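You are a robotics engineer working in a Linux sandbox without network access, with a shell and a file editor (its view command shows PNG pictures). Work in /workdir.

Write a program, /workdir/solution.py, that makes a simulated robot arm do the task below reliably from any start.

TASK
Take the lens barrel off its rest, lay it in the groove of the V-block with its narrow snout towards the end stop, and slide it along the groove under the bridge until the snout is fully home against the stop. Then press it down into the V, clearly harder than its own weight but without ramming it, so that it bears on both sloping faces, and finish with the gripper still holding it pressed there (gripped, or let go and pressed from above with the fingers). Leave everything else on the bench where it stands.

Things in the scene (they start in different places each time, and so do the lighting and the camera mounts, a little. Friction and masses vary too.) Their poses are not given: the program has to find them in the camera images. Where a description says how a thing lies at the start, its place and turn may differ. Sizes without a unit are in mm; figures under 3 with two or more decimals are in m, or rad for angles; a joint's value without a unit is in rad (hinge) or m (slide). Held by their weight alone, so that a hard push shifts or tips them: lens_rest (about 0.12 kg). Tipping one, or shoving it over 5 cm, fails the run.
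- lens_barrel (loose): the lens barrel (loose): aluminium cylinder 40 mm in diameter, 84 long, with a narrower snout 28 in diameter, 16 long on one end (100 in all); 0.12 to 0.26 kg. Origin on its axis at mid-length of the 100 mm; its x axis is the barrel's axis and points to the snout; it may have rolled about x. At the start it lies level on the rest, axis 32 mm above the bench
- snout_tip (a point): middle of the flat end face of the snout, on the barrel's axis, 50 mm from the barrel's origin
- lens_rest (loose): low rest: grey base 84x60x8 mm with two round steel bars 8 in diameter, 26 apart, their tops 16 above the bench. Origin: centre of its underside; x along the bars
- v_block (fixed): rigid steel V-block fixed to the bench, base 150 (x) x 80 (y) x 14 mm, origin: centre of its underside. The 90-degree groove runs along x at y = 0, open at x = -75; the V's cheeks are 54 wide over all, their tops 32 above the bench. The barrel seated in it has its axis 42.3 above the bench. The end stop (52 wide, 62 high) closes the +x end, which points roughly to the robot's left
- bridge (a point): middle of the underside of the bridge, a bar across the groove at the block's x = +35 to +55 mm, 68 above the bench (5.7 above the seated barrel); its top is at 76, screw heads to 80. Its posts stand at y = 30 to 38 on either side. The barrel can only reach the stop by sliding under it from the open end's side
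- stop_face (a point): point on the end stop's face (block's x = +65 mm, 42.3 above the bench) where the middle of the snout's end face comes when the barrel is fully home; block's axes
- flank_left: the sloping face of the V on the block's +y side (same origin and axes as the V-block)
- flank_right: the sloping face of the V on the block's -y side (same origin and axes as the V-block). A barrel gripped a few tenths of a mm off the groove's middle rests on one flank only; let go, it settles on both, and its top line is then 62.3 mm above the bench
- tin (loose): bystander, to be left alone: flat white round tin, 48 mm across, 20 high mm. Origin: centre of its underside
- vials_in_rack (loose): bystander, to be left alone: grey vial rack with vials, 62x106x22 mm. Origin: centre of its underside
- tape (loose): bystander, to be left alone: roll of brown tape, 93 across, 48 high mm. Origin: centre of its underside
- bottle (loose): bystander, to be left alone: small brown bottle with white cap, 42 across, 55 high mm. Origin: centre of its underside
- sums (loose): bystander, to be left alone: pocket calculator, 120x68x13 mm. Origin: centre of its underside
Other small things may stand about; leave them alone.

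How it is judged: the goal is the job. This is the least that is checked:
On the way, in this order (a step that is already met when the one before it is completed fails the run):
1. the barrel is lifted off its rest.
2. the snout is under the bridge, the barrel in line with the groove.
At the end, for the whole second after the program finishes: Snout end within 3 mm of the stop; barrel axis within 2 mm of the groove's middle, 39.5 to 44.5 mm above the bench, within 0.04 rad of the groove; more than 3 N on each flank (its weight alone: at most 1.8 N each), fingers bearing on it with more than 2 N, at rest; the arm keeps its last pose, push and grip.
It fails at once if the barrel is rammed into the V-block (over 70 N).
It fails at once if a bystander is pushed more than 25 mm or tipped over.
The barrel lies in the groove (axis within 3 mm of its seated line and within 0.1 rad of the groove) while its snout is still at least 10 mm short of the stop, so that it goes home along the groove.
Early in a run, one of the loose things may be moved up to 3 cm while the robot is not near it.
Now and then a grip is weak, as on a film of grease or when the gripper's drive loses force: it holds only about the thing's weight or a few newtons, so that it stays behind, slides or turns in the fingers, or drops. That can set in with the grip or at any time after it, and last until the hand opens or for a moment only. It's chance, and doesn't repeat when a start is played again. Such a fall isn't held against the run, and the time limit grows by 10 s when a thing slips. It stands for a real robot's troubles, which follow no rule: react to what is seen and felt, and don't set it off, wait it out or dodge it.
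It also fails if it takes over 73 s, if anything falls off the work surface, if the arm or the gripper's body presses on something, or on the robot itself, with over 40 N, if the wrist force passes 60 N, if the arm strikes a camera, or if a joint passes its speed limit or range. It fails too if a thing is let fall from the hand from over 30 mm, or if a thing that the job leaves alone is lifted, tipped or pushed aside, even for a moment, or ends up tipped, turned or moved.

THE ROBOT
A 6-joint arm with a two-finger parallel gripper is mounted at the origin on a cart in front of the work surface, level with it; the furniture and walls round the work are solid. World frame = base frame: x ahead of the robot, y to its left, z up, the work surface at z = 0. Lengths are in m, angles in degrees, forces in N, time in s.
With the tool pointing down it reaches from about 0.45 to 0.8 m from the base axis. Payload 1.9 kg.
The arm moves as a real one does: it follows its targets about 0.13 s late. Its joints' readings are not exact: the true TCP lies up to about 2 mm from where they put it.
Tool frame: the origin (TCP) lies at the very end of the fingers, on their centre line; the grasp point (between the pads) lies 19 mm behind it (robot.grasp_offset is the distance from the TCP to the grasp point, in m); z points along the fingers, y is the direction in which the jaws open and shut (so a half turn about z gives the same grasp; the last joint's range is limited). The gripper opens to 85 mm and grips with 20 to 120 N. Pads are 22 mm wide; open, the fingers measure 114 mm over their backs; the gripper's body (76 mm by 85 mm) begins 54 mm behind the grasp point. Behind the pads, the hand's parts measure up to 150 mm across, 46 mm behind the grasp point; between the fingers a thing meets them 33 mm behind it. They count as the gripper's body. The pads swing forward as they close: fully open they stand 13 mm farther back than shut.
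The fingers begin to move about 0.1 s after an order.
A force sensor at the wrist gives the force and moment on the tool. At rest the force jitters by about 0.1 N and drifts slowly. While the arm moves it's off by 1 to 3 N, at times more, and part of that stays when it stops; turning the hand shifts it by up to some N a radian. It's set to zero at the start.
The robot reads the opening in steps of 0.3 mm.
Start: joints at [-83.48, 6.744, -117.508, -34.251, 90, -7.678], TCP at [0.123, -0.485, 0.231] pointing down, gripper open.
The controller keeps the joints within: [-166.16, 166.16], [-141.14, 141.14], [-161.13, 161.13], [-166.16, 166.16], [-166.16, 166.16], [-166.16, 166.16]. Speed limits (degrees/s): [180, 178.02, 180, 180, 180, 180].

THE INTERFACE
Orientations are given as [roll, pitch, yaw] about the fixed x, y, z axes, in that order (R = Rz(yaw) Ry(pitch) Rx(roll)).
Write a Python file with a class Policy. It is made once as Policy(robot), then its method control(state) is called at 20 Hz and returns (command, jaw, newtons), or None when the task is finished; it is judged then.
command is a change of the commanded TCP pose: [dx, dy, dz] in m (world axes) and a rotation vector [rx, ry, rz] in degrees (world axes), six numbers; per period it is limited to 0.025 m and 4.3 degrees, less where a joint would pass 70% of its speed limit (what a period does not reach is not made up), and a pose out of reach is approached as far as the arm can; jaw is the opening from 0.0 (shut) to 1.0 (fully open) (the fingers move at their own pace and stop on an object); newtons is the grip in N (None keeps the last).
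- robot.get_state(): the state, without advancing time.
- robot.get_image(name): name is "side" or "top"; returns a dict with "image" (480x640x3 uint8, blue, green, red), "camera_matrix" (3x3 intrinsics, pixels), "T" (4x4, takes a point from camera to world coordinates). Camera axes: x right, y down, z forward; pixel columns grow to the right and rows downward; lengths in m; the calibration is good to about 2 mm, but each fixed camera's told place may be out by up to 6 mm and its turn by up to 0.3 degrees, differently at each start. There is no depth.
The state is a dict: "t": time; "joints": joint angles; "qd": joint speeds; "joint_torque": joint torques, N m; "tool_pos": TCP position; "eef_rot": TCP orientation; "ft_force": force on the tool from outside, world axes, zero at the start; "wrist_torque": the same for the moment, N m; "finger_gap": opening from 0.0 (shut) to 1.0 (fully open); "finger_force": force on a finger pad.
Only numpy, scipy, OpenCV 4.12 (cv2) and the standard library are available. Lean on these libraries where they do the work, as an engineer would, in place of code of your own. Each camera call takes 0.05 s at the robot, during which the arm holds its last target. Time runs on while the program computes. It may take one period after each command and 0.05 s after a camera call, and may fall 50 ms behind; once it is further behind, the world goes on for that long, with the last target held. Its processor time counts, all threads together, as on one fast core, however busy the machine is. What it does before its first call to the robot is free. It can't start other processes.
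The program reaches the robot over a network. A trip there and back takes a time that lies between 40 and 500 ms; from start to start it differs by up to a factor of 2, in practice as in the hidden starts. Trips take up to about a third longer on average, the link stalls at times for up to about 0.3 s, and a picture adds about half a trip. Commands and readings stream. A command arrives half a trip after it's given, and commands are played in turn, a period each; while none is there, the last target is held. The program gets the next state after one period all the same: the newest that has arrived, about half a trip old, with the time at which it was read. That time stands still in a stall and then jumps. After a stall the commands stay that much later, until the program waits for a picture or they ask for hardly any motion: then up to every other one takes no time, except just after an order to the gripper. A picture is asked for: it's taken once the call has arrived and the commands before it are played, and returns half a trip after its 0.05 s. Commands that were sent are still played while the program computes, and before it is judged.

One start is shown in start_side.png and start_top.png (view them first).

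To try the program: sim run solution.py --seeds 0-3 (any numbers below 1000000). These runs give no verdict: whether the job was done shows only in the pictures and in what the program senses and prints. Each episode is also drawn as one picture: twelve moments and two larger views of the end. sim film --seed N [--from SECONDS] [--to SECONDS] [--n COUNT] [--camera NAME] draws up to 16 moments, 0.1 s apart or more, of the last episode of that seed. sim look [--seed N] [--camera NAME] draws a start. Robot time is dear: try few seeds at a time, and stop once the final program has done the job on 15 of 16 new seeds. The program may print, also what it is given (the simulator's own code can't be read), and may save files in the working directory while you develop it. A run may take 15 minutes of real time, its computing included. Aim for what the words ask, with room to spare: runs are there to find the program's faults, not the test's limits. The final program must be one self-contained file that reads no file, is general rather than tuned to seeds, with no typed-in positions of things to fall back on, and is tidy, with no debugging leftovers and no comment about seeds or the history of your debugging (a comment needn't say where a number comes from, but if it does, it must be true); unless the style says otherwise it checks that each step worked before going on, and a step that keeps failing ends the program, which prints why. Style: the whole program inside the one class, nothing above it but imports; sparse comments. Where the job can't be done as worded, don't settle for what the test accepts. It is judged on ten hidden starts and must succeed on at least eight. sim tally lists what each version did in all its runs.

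View /workdir/start_side.png

View /workdir/start_top.png

```bash
cd /workdir; ls -la; sim --help; sim run --help; sim look --help; nproc; python3 -V
```

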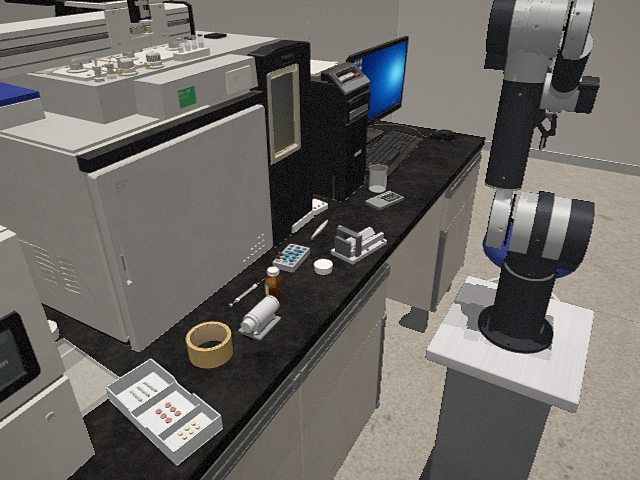

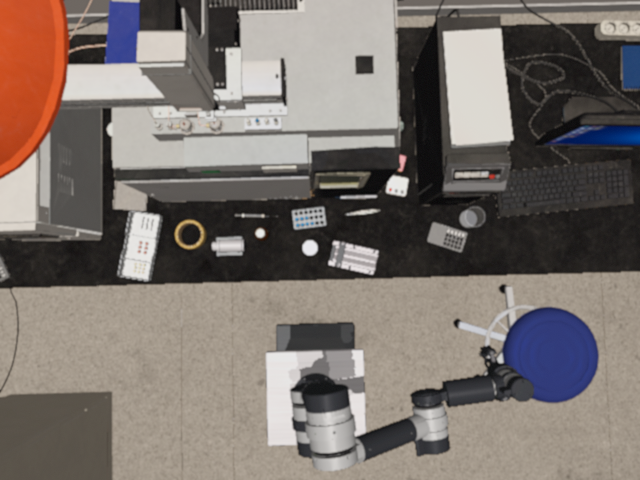

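```text
total 948
drwxr-xr-x  3 agent agent   4096 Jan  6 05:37 .
drwxr-xr-x 23 root  root    4096 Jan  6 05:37 ..
drwxr-xr-x  2 agent agent   4096 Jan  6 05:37 pics
-rw-r--r--  1 agent agent 584837 Jan  1  1970 start_side.png
-rw-r--r--  1 agent agent 370074 Jan  1  1970 start_top.png
usage: sim [-h] {run,look,film,tally} ...

positional arguments:
  {run,look,film,tally}

options:
  -h, --help            show this help message and exit
usage: sim run [-h] [--seeds SEEDS] [--film] program

positional arguments:
  program

options:
  -h, --help     show this help message and exit
  --seeds SEEDS
  --film
usage: sim look [-h] [--seed SEED] [--camera CAMERA]

options:
  -h, --help       show this help message and exit
  --seed SEED
  --camera CAMERA
4
Python 3.13.15
```

```bash
cd /workdir; sim tally; for s in 1 2 3; do sim look --seed $s; done; ls -la . pics; sim film --help; python3 -c "import cv2,scipy,numpy;print(cv2.__version__,scipy.__version__,numpy.__version__)"; python3 -c "import matplotlib"
```

```text
no runs yet
picture: /workdir/pics/look_1.png
picture: /workdir/pics/look_2.png
picture: /workdir/pics/look_3.png
.:
total 948
drwxr-xr-x  3 agent agent   4096 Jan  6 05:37 .
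drwxr-xr-x 23 root  root    4096 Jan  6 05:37 ..
drwxr-xr-x  2 agent agent   4096 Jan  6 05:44 pics
-rw-r--r--  1 agent agent 584837 Jan  1  1970 start_side.png
-rw-r--r--  1 agent agent 370074 Jan  1  1970 start_top.png

pics:
total 1688
drwxr-xr-x 2 agent agent   4096 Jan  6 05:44 .
drwxr-xr-x 3 agent agent   4096 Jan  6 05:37 ..
-rw-r--r-- 1 agent agent 564874 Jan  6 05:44 look_1.png
-rw-r--r-- 1 agent agent 572728 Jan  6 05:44 look_2.png
-rw-r--r-- 1 agent agent 577870 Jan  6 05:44 look_3.png
usage: sim film [-h] [--seed SEED] [--from START] [--to STOP] [--n N]
                [--camera CAMERA]

options:
  -h, --help       show this help message and exit
  --seed SEED
  --from START
  --to STOP
  --n N
  --camera CAMERA
4.12.0 1.16.1 2.3.5
Traceback (most recent call last):
  File "<string>", line 1, in <module>
    import matplotlib
ModuleNotFoundError: No module named 'matplotlib'
```

```bash
cd /workdir; mkdir -p data; cat > grab.py <<'E'
import numpy as np, pickle, time, os
class Policy:
    def __init__(s, robot):
        s.r=robot
        d={}
        for n in ('top','side'):
            d[n]=[]
            for i in range(3):
                d[n].append(robot.get_image(n)); print(robot.get_state()['t'])
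        print(robot.get_state(), robot.grasp_offset, [a for a in dir(robot) if a[0]!='_'])
        for n in d: print(n,d[n][0]['camera_matrix'],d[n][0]['T'])
        k=len(os.listdir('/workdir/data'))
        pickle.dump(d,open('/workdir/data/g%03d_%d.pkl'%(k,int(abs(d['top'][0]['T'][0,3])*1e6)),'wb'))
    def control(s,st): return None
E
sim run grab.py --seeds 0-3; ls data
```

View /workdir/pics/look_1.png

```text
seed 0: ran (2.84 s)
  peaks (forces smoothed over 0.04 s; joint_speed as a share of its limit): {'wrist_N': 0.03, 'joint_speed': 0.0}
  printed:
    0.1917
    0.45
    0.7
    0.95
    1.2083
    1.475
    {'t': 1.475, 'joints': array([ -83.4799809 ,    6.77209146, -117.53562633,  -34.23734583,
             89.99977956,   -7.6785857 ]), 'qd': array([-0.06672646,  0.05661092,  0.0151967 ,  0.03047886, -0.01302196,
           -0.00648152]), 'joint_torque': array([-1.70188735e-02, -1.87669978e+01,  1.51334478e+01, -4.38518917e+00,
           -2.93108888e-02, -3.02329236e-03]), 'tool_pos': array([ 0.12262382, -0.48446855,  0.23078714]), 'eef_rot': array([-1.79990816e+02,  6.97704081e-02, -7.58013895e+01]), 'ft_force': array([-0.0580073 , -0.00654497, -0.09106779]), 'wrist_torque': array([-0.00083478, -0.00293422,  0.00349771]), 'finger_force': 0.0, 'finger_gap': 0.9983957845433256} 0.0187 ['MotionError', 'get_image', 'get_state', 'grasp_offset']
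    top [[550.38366436   0.         319.5585374 ]
     [  0.         550.38366436 236.37718182]
     [  0.           0.           1.        ]] [[ 2.69079698e-03 -9.98716639e-01  5.05750431e-02  4.27945814e-01]
     [-9.99995795e-01 -2.74203237e-03 -9.43700304e-04 -8.97533502e-03]
     [ 1.08116760e-03 -5.05722912e-02 -9.98719818e-01  1.81009992e+00]
     [ 0.00000000e+00  0.00000000e+00  0.00000000e+00  1.00000000e+00]]
    side [[506.81521607   0.         321.24540378]
     [  0.         506.81521607 237.44568772]
     [  0.           0.           1.        ]] [[-0.87110404 -0.2367934   0.43024021 -0.07658004]
     [-0.49091709  0.44367697 -0.7497674   0.95935829]
     [-0.0133477  -0.86433768 -0.50273473  0.73841012]
     [ 0.          0.          0.          1.        ]]
seed 1: ran (2.97 s)
  peaks (forces smoothed over 0.04 s; joint_speed as a share of its limit): {'wrist_N': 0.03, 'joint_speed': 0.0}
  printed:
    0.2
    0.4833
    0.7583
    1.0167
    1.2917
    1.6
    {'t': 1.6, 'joints': array([ -83.48031687,    6.77302701, -117.53604618,  -34.23770882,
             89.99977261,   -7.67770964]), 'qd': array([-0.00407249, -0.06020986,  0.02746452, -0.08140296,  0.02755159,
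           -0.00358168]), 'joint_torque': array([ 7.03500604e-03, -1.87770353e+01,  1.51631542e+01, -4.37837068e+00,
           -3.90246812e-03,  1.41368703e-02]), 'tool_pos': array([ 0.12262073, -0.48446733,  0.23077709]), 'eef_rot': array([-1.79990691e+02,  7.07549870e-02, -7.58026013e+01]), 'ft_force': array([-0.06318393, -0.02223206, -0.01397989]), 'wrist_torque': array([-0.00667906,  0.00815293, -0.00091643]), 'finger_force': 0.0, 'finger_gap': 0.9983957845433256} 0.0187 ['MotionError', 'get_image', 'get_state', 'grasp_offset']
    top [[550.38366436   0.         319.5585374 ]
     [  0.         550.38366436 236.37718182]
     [  0.           0.           1.        ]] [[-0.0193152  -0.99930294  0.03194604  0.42772204]
     [-0.9998076   0.01919597 -0.0040348  -0.01966593]
     [ 0.00341875 -0.03201783 -0.99948145  1.80561617]
     [ 0.          0.          0.          1.        ]]
    side [[506.81521607   0.         321.24540378]
     [  0.         506.81521607 237.44568772]
     [  0.           0.           1.        ]] [[-0.87963877 -0.24232817  0.40928313 -0.05899774]
     [-0.47559664  0.46003826 -0.74978172  0.96434989]
     [-0.00659267 -0.85419076 -0.51991796  0.76161268]
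     [ 0.          0.          0.          1.        ]]
seed 2: ran (2.62 s)
  peaks (forces smoothed over 0.04 s; joint_speed as a share of its limit): {'wrist_N': 0.03, 'joint_speed': 0.0}
  printed:
    0.1583
    0.3833
    0.6
    0.825
    1.0333
    1.2583
    {'t': 1.2583, 'joints': array([ -83.47915068,    6.77271103, -117.5357322 ,  -34.23787828,
             89.99997859,   -7.67726063]), 'qd': array([ 0.01924232,  0.04485696, -0.01897933, -0.03578339, -0.05194785,
           -0.05068097]), 'joint_torque': array([ 5.72343422e-03, -1.87671323e+01,  1.51665715e+01, -4.38809380e+00,
            4.60678147e-03,  6.23415198e-03]), 'tool_pos': array([ 0.12263173, -0.48446769,  0.23078293]), 'eef_rot': array([-1.79990594e+02,  6.99352866e-02, -7.58018843e+01]), 'ft_force': array([-0.03112055, -0.02481438,  0.10019691]), 'wrist_torque': array([ 0.00297543, -0.00256938, -0.00098813]), 'finger_force': 0.0, 'finger_gap': 0.9983957845433256} 0.0187 ['MotionError', 'get_image', 'get_state', 'grasp_offset']
    top [[550.38366436   0.         319.5585374 ]
     [  0.         550.38366436 236.37718182]
     [  0.           0.           1.        ]] [[-0.0294352  -0.99834011  0.04950355  0.41399397]
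     [-0.99955807  0.02960448  0.00268965 -0.0271905 ]
     [-0.00415071 -0.0494025  -0.99877033  1.83448514]
     [ 0.          0.          0.          1.        ]]
    side [[506.81521607   0.         321.24540378]
     [  0.         506.81521607 237.44568772]
     [  0.           0.           1.        ]] [[-0.86733452 -0.23863823  0.4367867  -0.05391867]
     [-0.49718871  0.45615325 -0.73805664  0.95929724]
     [-0.02311315 -0.85730742 -0.51428569  0.75669976]
     [ 0.          0.          0.          1.        ]]
seed 3: ran (2.93 s)
  peaks (forces smoothed over 0.04 s; joint_speed as a share of its limit): {'wrist_N': 0.03, 'joint_speed': 0.0}
  printed:
    0.1917
    0.4583
    0.7167
    1.0167
    1.2833
    1.5583
    {'t': 1.5583, 'joints': array([ -83.48038787,    6.77279282, -117.53543316,  -34.23732093,
             90.00067191,   -7.6773102 ]), 'qd': array([-0.02448112,  0.00879309, -0.02003093, -0.04715699, -0.00402294,
           -0.02208399]), 'joint_torque': array([ 1.80569620e-02, -1.87794048e+01,  1.51226559e+01, -4.39847777e+00,
           -2.17808396e-03, -2.29591928e-02]), 'tool_pos': array([ 0.12262393, -0.48446983,  0.23078251]), 'eef_rot': array([-1.79989862e+02,  7.01797045e-02, -7.58030719e+01]), 'ft_force': array([-0.04167715, -0.00304026, -0.00652943]), 'wrist_torque': array([ 0.00413913, -0.00291949, -0.00818946]), 'finger_force': 0.0, 'finger_gap': 0.9983957845433256} 0.0187 ['MotionError', 'get_image', 'get_state', 'grasp_offset']
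    top [[550.38366436   0.         319.5585374 ]
     [  0.         550.38366436 236.37718182]
     [  0.           0.           1.        ]] [[-1.25187236e-02 -9.99207438e-01  3.77859299e-02  4.29244277e-01]
     [-9.99920573e-01  1.25649116e-02  9.85125177e-04 -2.76166166e-02]
     [-1.45912128e-03 -3.77705962e-02 -9.99285371e-01  1.82940205e+00]
     [ 0.00000000e+00  0.00000000e+00  0.00000000e+00  1.00000000e+00]]
    side [[506.81521607   0.         321.24540378]
     [  0.         506.81521607 237.44568772]
     [  0.           0.           1.        ]] [[-0.84868092 -0.29206981  0.44094889 -0.07696606]
     [-0.52829287  0.42800764 -0.73329128  0.95684051]
     [ 0.02544275 -0.85528047 -0.51754032  0.75339626]
     [ 0.          0.          0.          1.        ]]
4 run
g000_429244.pkl
g001_413993.pkl
g002_427722.pkl
g003_427945.pkl
```

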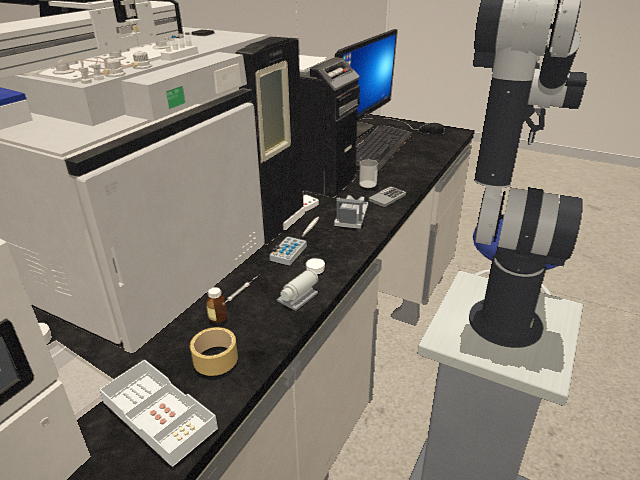

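```bash
cd /workdir; cat > v1.py <<'E'
import pickle,glob,cv2,numpy as np
def proj(c,P):
    T=np.linalg.inv(c['T']);q=P@T[:3,:3].T+T[:3,3];q=q@c['camera_matrix'].T;return q[...,:2]/q[...,2:]
rows=[];r2=[]
for f in sorted(glob.glob('data/g*.pkl')):
    d=pickle.load(open(f,'rb'))
    c=d['top'][0]
    X,Y=np.meshgrid(np.arange(.75,.35,-.001),np.arange(.6,-.6,-.001),indexing='ij')
    uv=proj(c,np.stack([X,Y,0*X+.02],-1)).astype('f4')
    rows.append(cv2.remap(c['image'],uv[...,0],uv[...,1],cv2.INTER_CUBIC))
    print(np.std(d['top'][0]['image'].astype(float)-d['top'][1]['image']),np.std(d['side'][0]['image'].astype(float)-d['side'][1]['image']))
    r2.append(cv2.resize(d['side'][0]['image'][180:360,210:420],None,fx=4,fy=4,interpolation=cv2.INTER_CUBIC))
cv2.imwrite('a.png',np.vstack(rows));cv2.imwrite('b.png',np.vstack([np.hstack(r2[:2]),np.hstack(r2[2:])]))
E
python3 v1.py
```

View /workdir/a.png

View /workdir/b.png

```text
0.8405012790597554 4.394073861340446
0.8668962243026017 4.292259898049727
0.8659088380878411 4.04605353605928
0.8284897997969397 4.430624052814917
```

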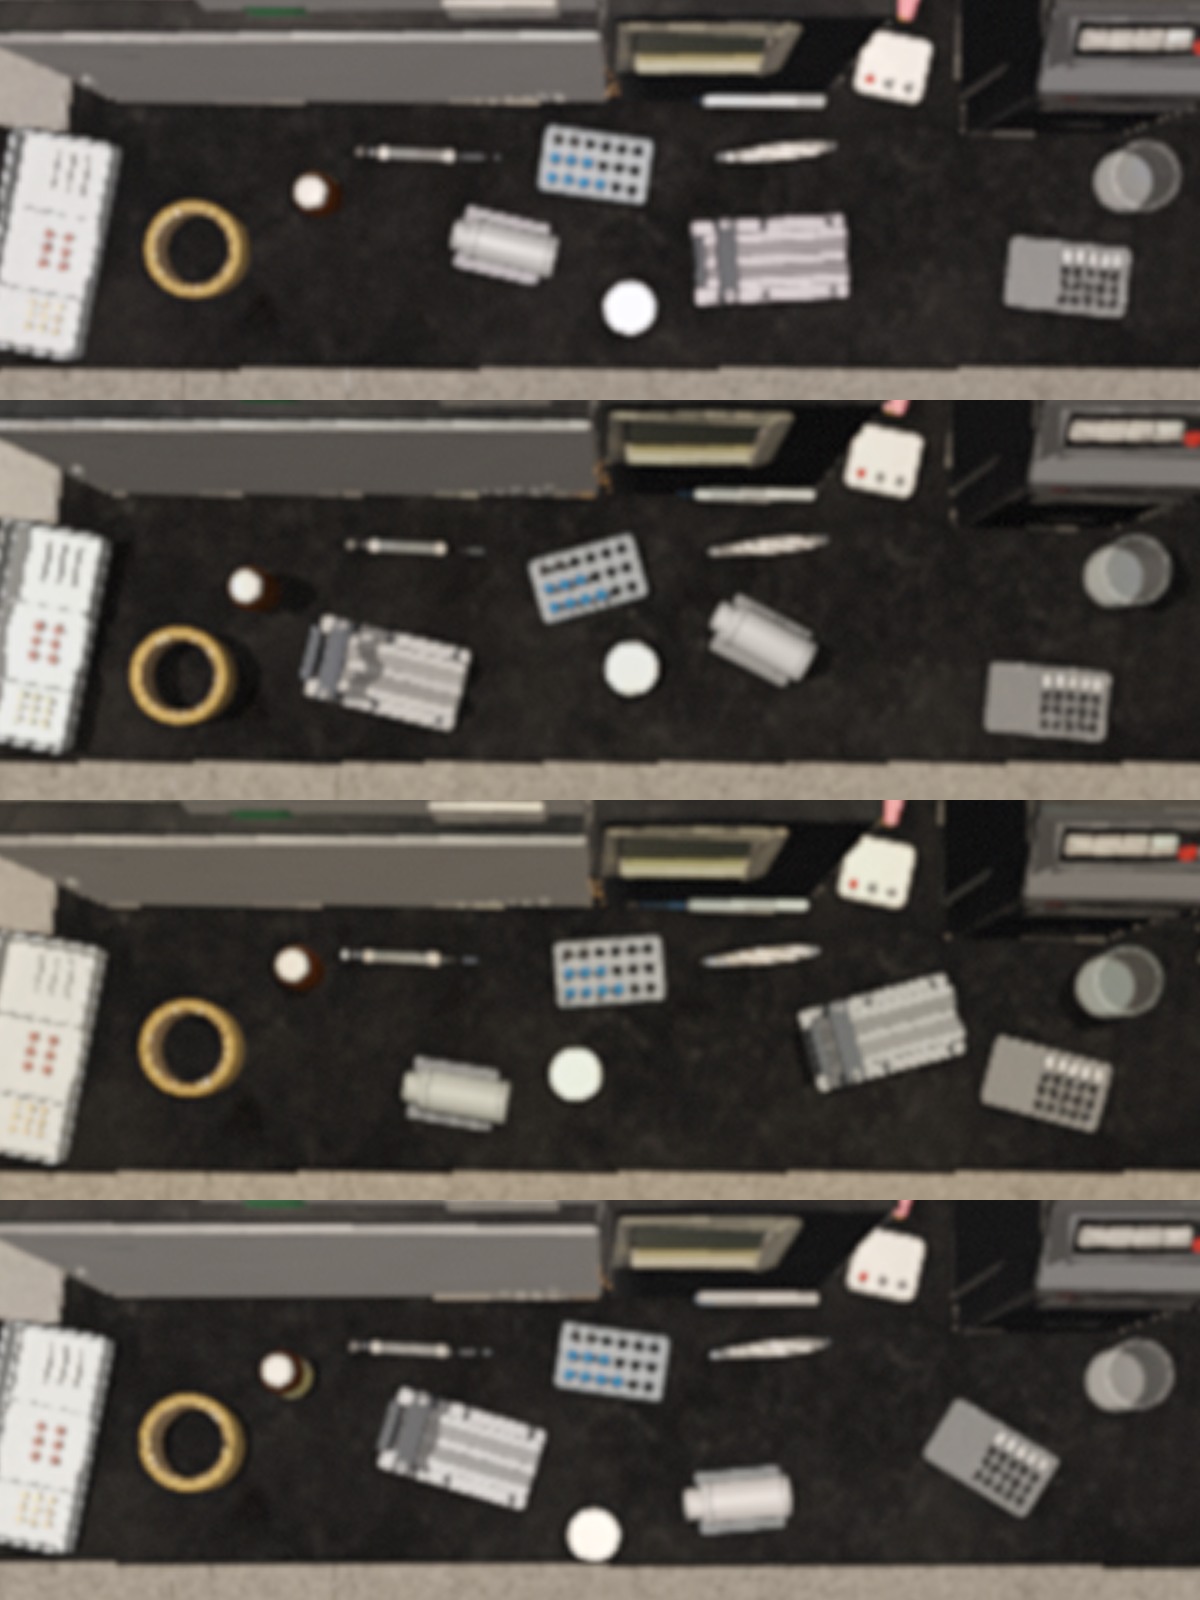

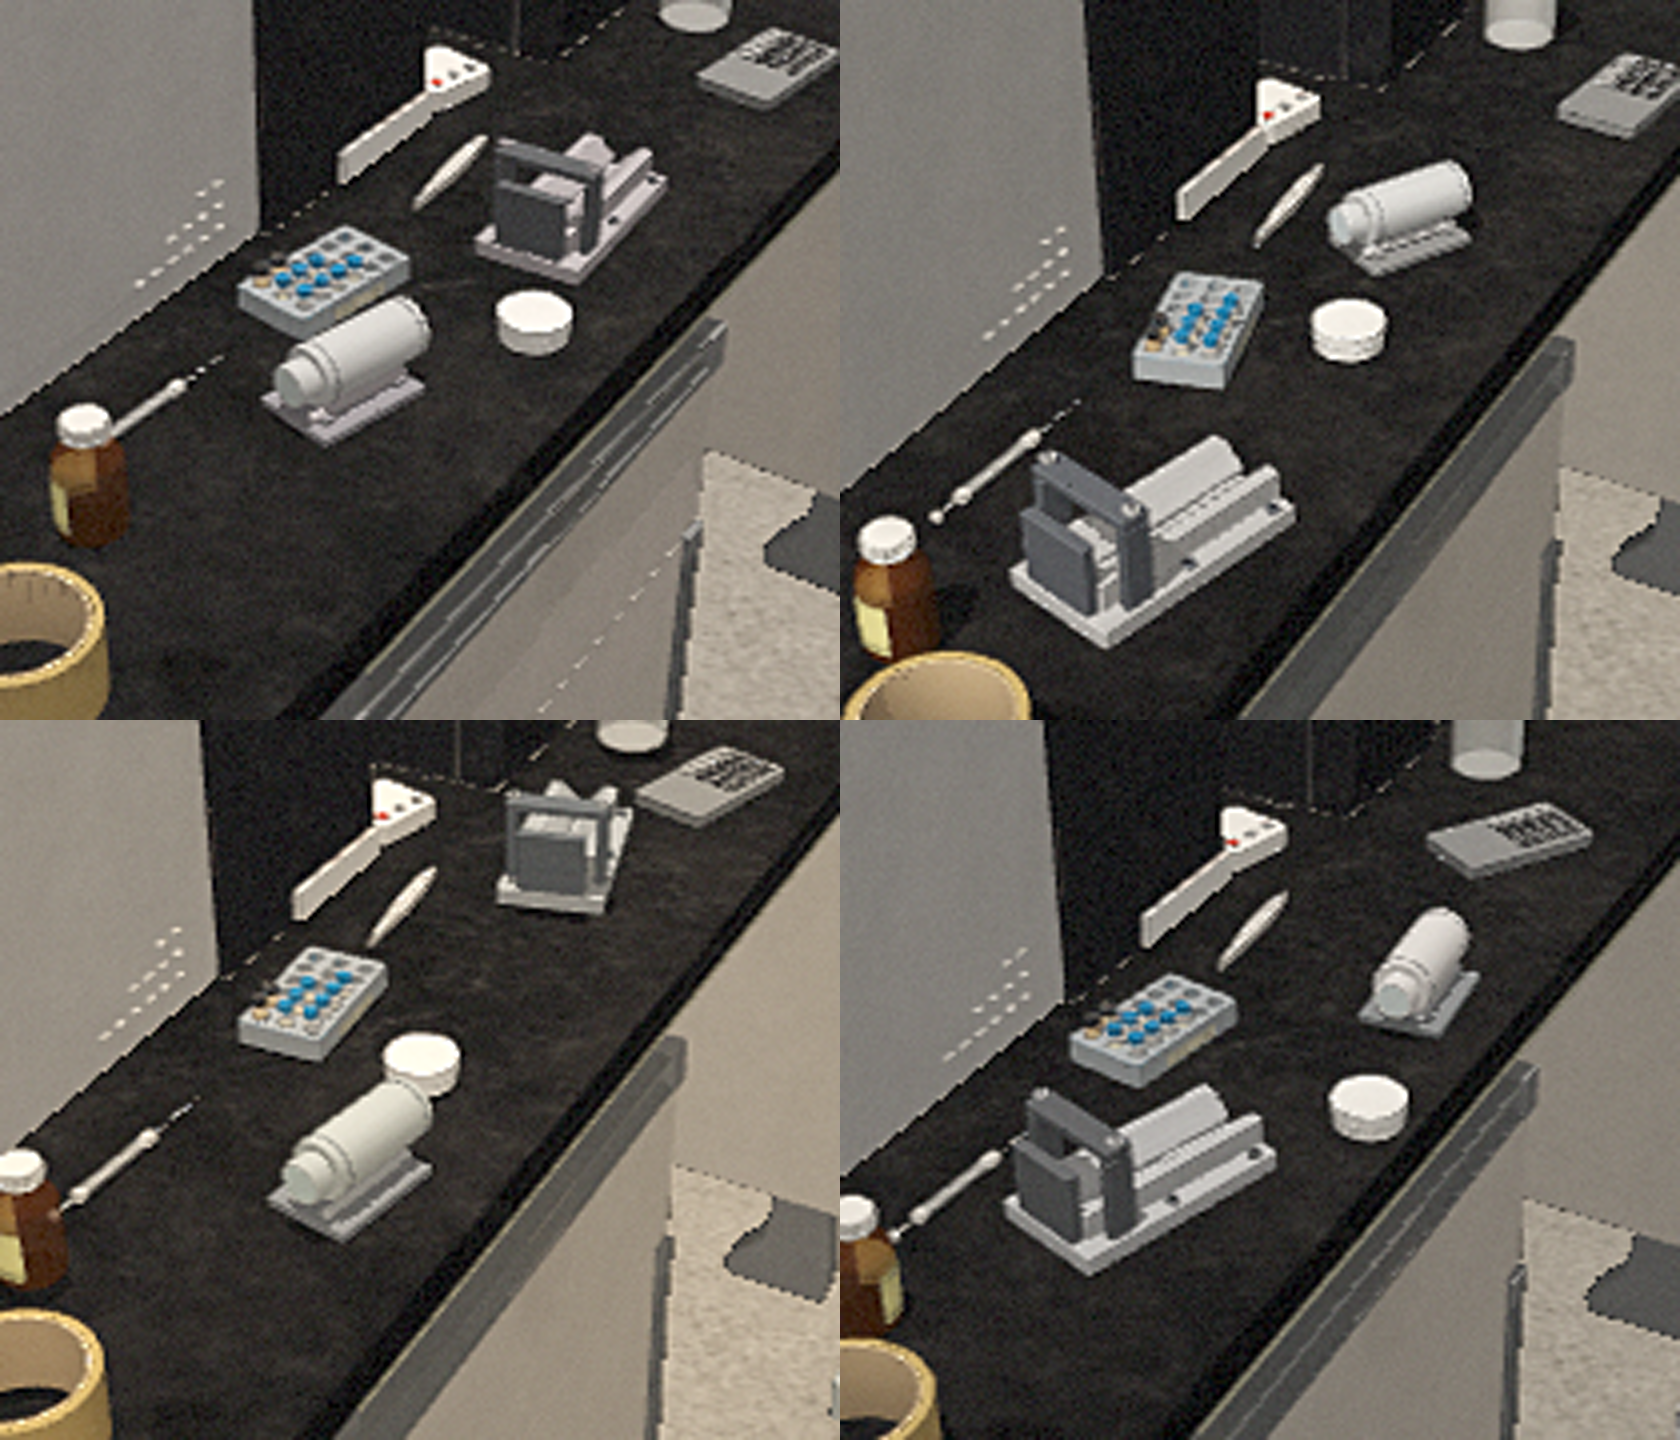

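```bash
cd /workdir; cat > vis.py <<'E'
import cv2
import numpy as np
from scipy.optimize import approx_fprime, least_squares
from scipy.spatial.transform import Rotation


class Policy:
    # ---- models: lists of convex solids (layer, two end outlines), in mm ----

    @staticmethod
    def prism(layer, x0, x1, section):
        return layer, np.array([[(x, y, z) for y, z in section] for x in (x0, x1)], float)

    def box(self, layer, x0, x1, y0, y1, z0, z1):
        return self.prism(layer, x0, x1, [(y0, z0), (y1, z0), (y1, z1), (y0, z1)])

    def rod(self, layer, x0, x1, y, z, radius, sides=16):
        a = np.linspace(0, 2 * np.pi, sides, endpoint=False)
        return self.prism(layer, x0, x1, np.c_[y + radius * np.cos(a), z + radius * np.sin(a)])

    def make_models(self):
        self.barrel_model = [self.rod(2, -50, 34, 0, 0, 20), self.rod(2, 34, 50, 0, 0, 14, 12)]
        self.rest_model = [self.box(0, -42, 42, -30, 30, 0, 8)]
        self.block_model = [self.box(0, -75, 75, -40, 40, 0, 14), self.box(4, 65, 75, -26, 26, 14, 62),
                            self.box(5, 35, 55, -38, 38, 68, 76)]
        for s in (-1, 1):
            self.rest_model.append(self.rod(1, -40, 40, 13 * s, 12, 4, 6))
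            self.block_model.append(self.prism(1, -75, 65, [(0, 14), (27 * s, 14), (27 * s, 32), (18 * s, 32)]))
            self.block_model.append(self.box(3, 35, 55, 30 * s, 38 * s, 14, 68))

    @staticmethod
    def turn(yaw):
        return Rotation.from_euler("z", yaw, degrees=True).as_matrix()

    def placed(self, model, pose):
        R = self.turn(pose[3])
        return [(layer, ends @ R.T + pose[:3]) for layer, ends in model]

    # ---- vision ----

    @staticmethod
    def view(shot, blur):
        T = shot["T"]
        return {"grey": cv2.cvtColor(shot["image"], cv2.COLOR_BGR2GRAY).astype(np.float32),
                "K": shot["camera_matrix"], "R": T[:3, :3], "eye": 1000 * T[:3, 3], "blur": blur}

    @staticmethod
    def project(view, points):
        q = (points - view["eye"]) @ view["R"] @ view["K"].T
        return q[..., :2] / q[..., 2:]

    def render(self, view, solids, corner, size):
        """Share of each pixel of a window covered by the bench (channel 0) and by each visible face."""
        k, (w, h) = 4, size
        labels, n = np.zeros((h * k, w * k), np.uint8), 0
        for _, ends in sorted(solids, key=lambda s: (s[0], -np.linalg.norm(s[1].mean((0, 1)) - view["eye"]))):
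            nxt = np.roll(ends, -1, 1)
            for faces in (ends, np.stack([ends[0], nxt[0], nxt[1], ends[1]], 1)):
                normal = np.cross(faces[:, 1] - faces[:, 0], faces[:, 2] - faces[:, 0])
                outward = (normal * (faces[:, 0] - ends.mean((0, 1)))).sum(1)
                facing = (normal * (view["eye"] - faces[:, 0])).sum(1) * outward > 0
                for face in (self.project(view, faces[facing]) - corner + 0.5) * k - 0.5:
                    n += 1
                    cv2.fillConvexPoly(labels, np.rint(face * 16).astype(np.int32), n, shift=4)
        cell = (np.arange(h * k) // k * w)[:, None] + np.arange(w * k) // k
        cover = np.bincount((cell * (n + 1) + labels).ravel(), minlength=w * h * (n + 1))
        return cv2.GaussianBlur(cover.reshape(h, w, -1).astype(np.float32) / k ** 2, (0, 0), view["blur"])

    def window(self, view, solids):
        uv = self.project(view, np.vstack([ends.reshape(-1, 3) for _, ends in solids]))
        limit = np.array(view["grey"].shape[::-1])
        lo = np.clip(uv.min(0).astype(int) - 6, 0, limit - 8)
        hi = np.clip(uv.max(0).astype(int) + 8, lo + 8, limit)
        inside = self.render(view, solids, lo, hi - lo)[..., 0] < 0.5
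        mask = cv2.dilate(inside.astype(np.uint8), np.ones((7, 7), np.uint8)) > 0
        return lo, hi - lo, mask, view["grey"][lo[1]:hi[1], lo[0]:hi[0]][mask]

    def mismatch(self, view, solids, window):
        """Picture minus model, each face given the brightness that suits it best."""
        corner, size, mask, seen = window
        A = self.render(view, solids, corner, size)[mask].astype(float)
        shade = np.linalg.solve(A.T @ A + 0.05 * np.eye(A.shape[1]), A.T @ seen + 0.05 * seen.mean())
        shade[1:] = np.maximum(shade[1:], 0.3 * np.percentile(seen, 90))
        return (seen - A @ shade) / (seen.std() + 1)

    def fit(self, views, scene, start, rounds=10):
        """Fit the parameters of scene(p); returns them and the share of the contrast left unexplained."""
        start = np.array(start, float)
        windows = [self.window(v, scene(start)) for v in views]

        def residual(d):
            solids = scene(start + d)
            return np.concatenate([self.mismatch(v, solids, w) for v, w in zip(views, windows)])

        def slope(d):
            return np.array([residual(d + e) - residual(d - e) for e in 0.75 * np.eye(len(d))]).T / 1.5

        r = least_squares(residual, 0 * start, slope, loss="soft_l1", f_scale=0.25, x_scale=6.0,
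                          max_nfev=rounds, ftol=2e-3)
        return start + r.x, np.abs(r.fun).mean()

    def plan(self, view, height):
        """The bench within reach as seen from straight above, with the world place of each pixel."""
        grid = np.stack(np.meshgrid(np.arange(280, 800, 3.0), np.arange(-660, 660, 3.0), [height], indexing="ij"), -1)[:, :, 0]
        uv = self.project(view, grid).astype(np.float32)
        return cv2.remap(view["grey"], uv, None, cv2.INTER_LINEAR), grid

    def candidates(self, image, grid, patches, count):
        """Best matches (x, y, yaw) of a pattern of shaded rectangles on a dark ground."""
        r = int(np.hypot(max(p[1] for p in patches) + 9, max(p[2] for p in patches) + 9) / 3) + 1
        X, Y = np.mgrid[-r:r + 1, -r:r + 1] * 3.0
        yaws, scores = np.arange(-180, 180, 10), []
        for a in np.radians(yaws):
            x, y = X * np.cos(a) + Y * np.sin(a), np.abs(Y * np.cos(a) - X * np.sin(a))
            pattern = np.zeros(X.shape, np.float32)
            for x0, x1, half, shade in patches:
                pattern[(x > x0) & (x < x1) & (y < half)] = shade
            mask = (cv2.dilate(pattern, np.ones((7, 7), np.uint8)) > 0).astype(np.float32)
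            pattern = (pattern - pattern.sum() / mask.sum()) * mask
            mask /= mask.sum()
            spread = cv2.filter2D(image ** 2, -1, mask) - cv2.filter2D(image, -1, mask) ** 2
            scores.append(cv2.filter2D(image, -1, pattern * mask) / np.sqrt((spread + 200) * (pattern ** 2 * mask).sum()))
        best, which, found = np.max(scores, 0), np.argmax(scores, 0), []
        for _ in range(count):
            i, j = np.unravel_index(best.argmax(), best.shape)
            found.append((*grid[i, j, :2], yaws[which[i, j]], best[i,j]))
            cv2.circle(best, (int(j), int(i)), 15, -1, -1)
        return found
E
cat > t1.py <<'E'
import pickle,glob,time,cv2,numpy as np
from vis import Policy
np.set_printoptions(precision=2,suppress=True);cv2.setNumThreads(1)
P=Policy();P.make_models()
blk=lambda p:P.placed(P.block_model,np.array([p[0],p[1],0,p[2]]))
def bar(p):
    o=np.array([p[0],p[1],0])+P.turn(p[2])[:,0]*p[3]
    return P.placed(P.barrel_model,np.array([p[0],p[1],32,p[2]]))+P.placed(P.rest_model,np.r_[o,p[2]])
rows=[]
def show(v,s):
    w=P.window(v,s);lo,sz,m,seen=w;r=P.mismatch(v,s,w)*(seen.std()+1)
    a=np.zeros(m.shape);b=a.copy();a[m]=seen;b[m]=seen-r
    return cv2.resize(np.vstack([a,b]).clip(0,255).astype('u1'),(300,400),interpolation=cv2.INTER_CUBIC)
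for f in sorted(glob.glob('data/g*.pkl')):
    d=pickle.load(open(f,'rb'));top=P.view(d['top'][0],1.0);side=P.view(d['side'][0],1.0);side['grey']=cv2.GaussianBlur(side['grey'],(0,0),1.0)
    print(f);row=[]
    for nm,sc,h,pat in(('blk',blk,16,[(-75,75,40,1),(35,55,38,.5),(65,75,26,.5)]),('bar',bar,25,[(-42,42,30,.7),(-50,34,20,1),(34,50,14,1)])):
        t=time.process_time();c=P.candidates(*P.plan(top,h),pat,3);print(nm,'t',time.process_time()-t)
        for i,q in enumerate(c):
          for fl in ((0,180) if i==0 else (0,)):
            t=time.process_time()
            s=[q[0],q[1],q[2]+fl]+([0] if nm=='bar' else [])
            p,e=P.fit([top],sc,s);p2,e2=P.fit([side],sc,p);p2,e2=P.fit([side],sc,p2)
            print('  ',np.array(q),p,'%.3f'%e,p2,'%.3f'%e2,'t %.2f'%(time.process_time()-t))
            if i==0 and fl==0: row+=[show(top,sc(p)),show(side,sc(p2))]
    rows.append(np.hstack(row))
cv2.imwrite('a.png',np.vstack(rows))
E
OPENBLAS_NUM_THREADS=1 python3 t1.py
```

View /workdir/a.png

```text
data/g000_429244.pkl
blk t 0.5224405489999999
   [ 490.   -171.     90.      0.82] [ 491.24 -169.76   92.71] 0.200 [ 495.57 -172.53   92.92] 0.138 t 0.14
   [ 490.   -171.     90.      0.82] [ 492.11 -172.08  272.59] 0.298 [ 496.86 -174.4   273.31] 0.459 t 0.19
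   [799.  576.   90.    0.7] [805.49 569.46  89.53] 0.278 [811.9  594.5  109.25] 0.567 t 0.35
   [ 580.    -12.   -100.      0.68] [583.04 -14.96 -98.57] 0.313 [583.9  -12.53 -95.05] 0.653 t 0.15
bar t 0.37774316500000005
   [505.    96.    80.     0.87] [504.68  96.25  76.2    3.43] 0.075 [508.78  96.24  75.73   4.62] 0.189 t 0.21
   [505.    96.    80.     0.87] [504.77  94.38 256.52  -5.09] 0.093 [507.88  89.65 257.2  -10.22] 0.262 t 0.17
   [ 574.  -537.   -70.     0.7] [ 572.11 -535.15  -70.75    0.71] 0.398 [ 599.26 -594.32  -67.54  -52.26] 0.374 t 0.26
   [ 682.   -288.    110.      0.66] [ 684.37 -280.94   95.01  -10.51] 0.401 [ 682.57 -262.17   90.39  -22.87] 0.437 t 0.19
data/g001_413993.pkl
blk t 0.4773200659999999
   [478.   213.    80.     0.74] [477.23 214.73  76.02] 0.257 [476.55 219.75  75.89] 0.181 t 0.18
   [478.   213.    80.     0.74] [477.97 217.37 256.22] 0.356 [478.43 217.05 256.05] 0.517 t 0.14
   [547.   552.   -10.     0.68] [539.96 552.13 -10.08] 0.377 [541.7  549.23 -10.24] 0.445 t 0.25
   [565.    30.   110.     0.67] [566.16  31.85 106.66] 0.323 [565.8   17.25 109.5 ] 0.421 t 0.19
bar t 0.34434310699999937
   [ 511.  -159.    60.     0.9] [ 511.21 -160.22   61.36   -0.13] 0.086 [ 509.75 -147.24   61.53   -0.9 ] 0.079 t 0.22
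   [ 511.  -159.    60.     0.9] [ 511.31 -161.52  241.52    0.38] 0.103 [ 509.58 -154.33  241.84   -4.34] 0.116 t 0.16
   [ 577.   -522.    110.      0.73] [ 578.29 -527.48  107.38   -4.24] 0.416 [ 594.84 -554.93  111.38   27.58] 0.309 t 0.25
   [799.   603.   -90.     0.67] [807.29 594.61 -88.72  -0.32] 0.344 [789.74 585.09 -81.79   2.18] 0.500 t 0.39
data/g002_427722.pkl
blk t 0.4727083289999996
   [ 520.   -285.    110.      0.79] [ 518.69 -282.52  105.04] 0.183 [ 521.21 -294.93  105.16] 0.136 t 0.19
   [ 520.   -285.    110.      0.79] [ 519.17 -284.67  285.09] 0.318 [ 518.01 -272.57  284.61] 0.436 t 0.16
   [ 463.   -459.   -110.      0.66] [ 464.22 -458.85 -104.96] 0.271 [ 462.21 -456.75 -102.25] 0.292 t 0.14
   [577.     9.   100.     0.66] [577.81  10.59  95.29] 0.323 [589.58  10.89  82.81] 0.436 t 0.26
bar t 0.3754615760000002
   [457.   144.    80.     0.89] [456.19 143.97  80.83   5.64] 0.096 [460.83 117.31  80.8   18.3 ] 0.199 t 0.29
   [457.   144.    80.     0.89] [455.7  142.2  260.61  -6.28] 0.119 [458.38 113.07 259.95 -24.98] 0.143 t 0.24
   [ 568.   -519.    -70.      0.69] [ 567.19 -517.31  -71.62    1.85] 0.413 [ 593.06 -589.06  -69.14  -39.19] 0.335 t 0.26
   [ 676.   -273.    110.      0.66] [ 677.36 -262.85   99.37  -14.26] 0.406 [ 654.87 -218.11  107.19  -76.82] 0.314 t 0.26
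data/g003_427945.pkl
blk t 0.4826935250000002
   [502.   138.    70.     0.81] [501.34 138.23  73.38] 0.210 [489.72 150.76  72.95] 0.178 t 0.27
   [502.   138.    70.     0.81] [502.12 141.1  253.25] 0.354 [496.19 144.47 254.68] 0.632 t 0.20
   [ 499.   -378.     60.      0.67] [ 496.27 -380.33   61.78] 0.340 [ 477.64 -407.21   56.91] 0.536 t 0.26
   [544.   552.   -10.     0.67] [540.26 555.71 -10.78] 0.354 [541.76 556.39 -10.92] 0.443 t 0.23
bar t 0.37819359399999897
   [ 451.   -138.    100.      0.88] [ 450.15 -136.58   95.27   -4.17] 0.064 [ 438.34 -117.65   95.84   -5.24] 0.079 t 0.21
   [ 451.   -138.    100.      0.88] [ 450.15 -137.45  275.06    4.22] 0.100 [ 439.99 -133.14  276.09  -10.36] 0.095 t 0.18
   [ 574.   -528.    -70.      0.73] [ 573.28 -527.25  -73.23    1.93] 0.362 [ 589.19 -569.65  -67.89  -49.29] 0.323 t 0.18
   [ 682.   -282.    110.      0.67] [ 685.04 -271.38   99.62  -15.51] 0.402 [ 671.47 -238.81   95.15  -22.84] 0.430 t 0.22
```

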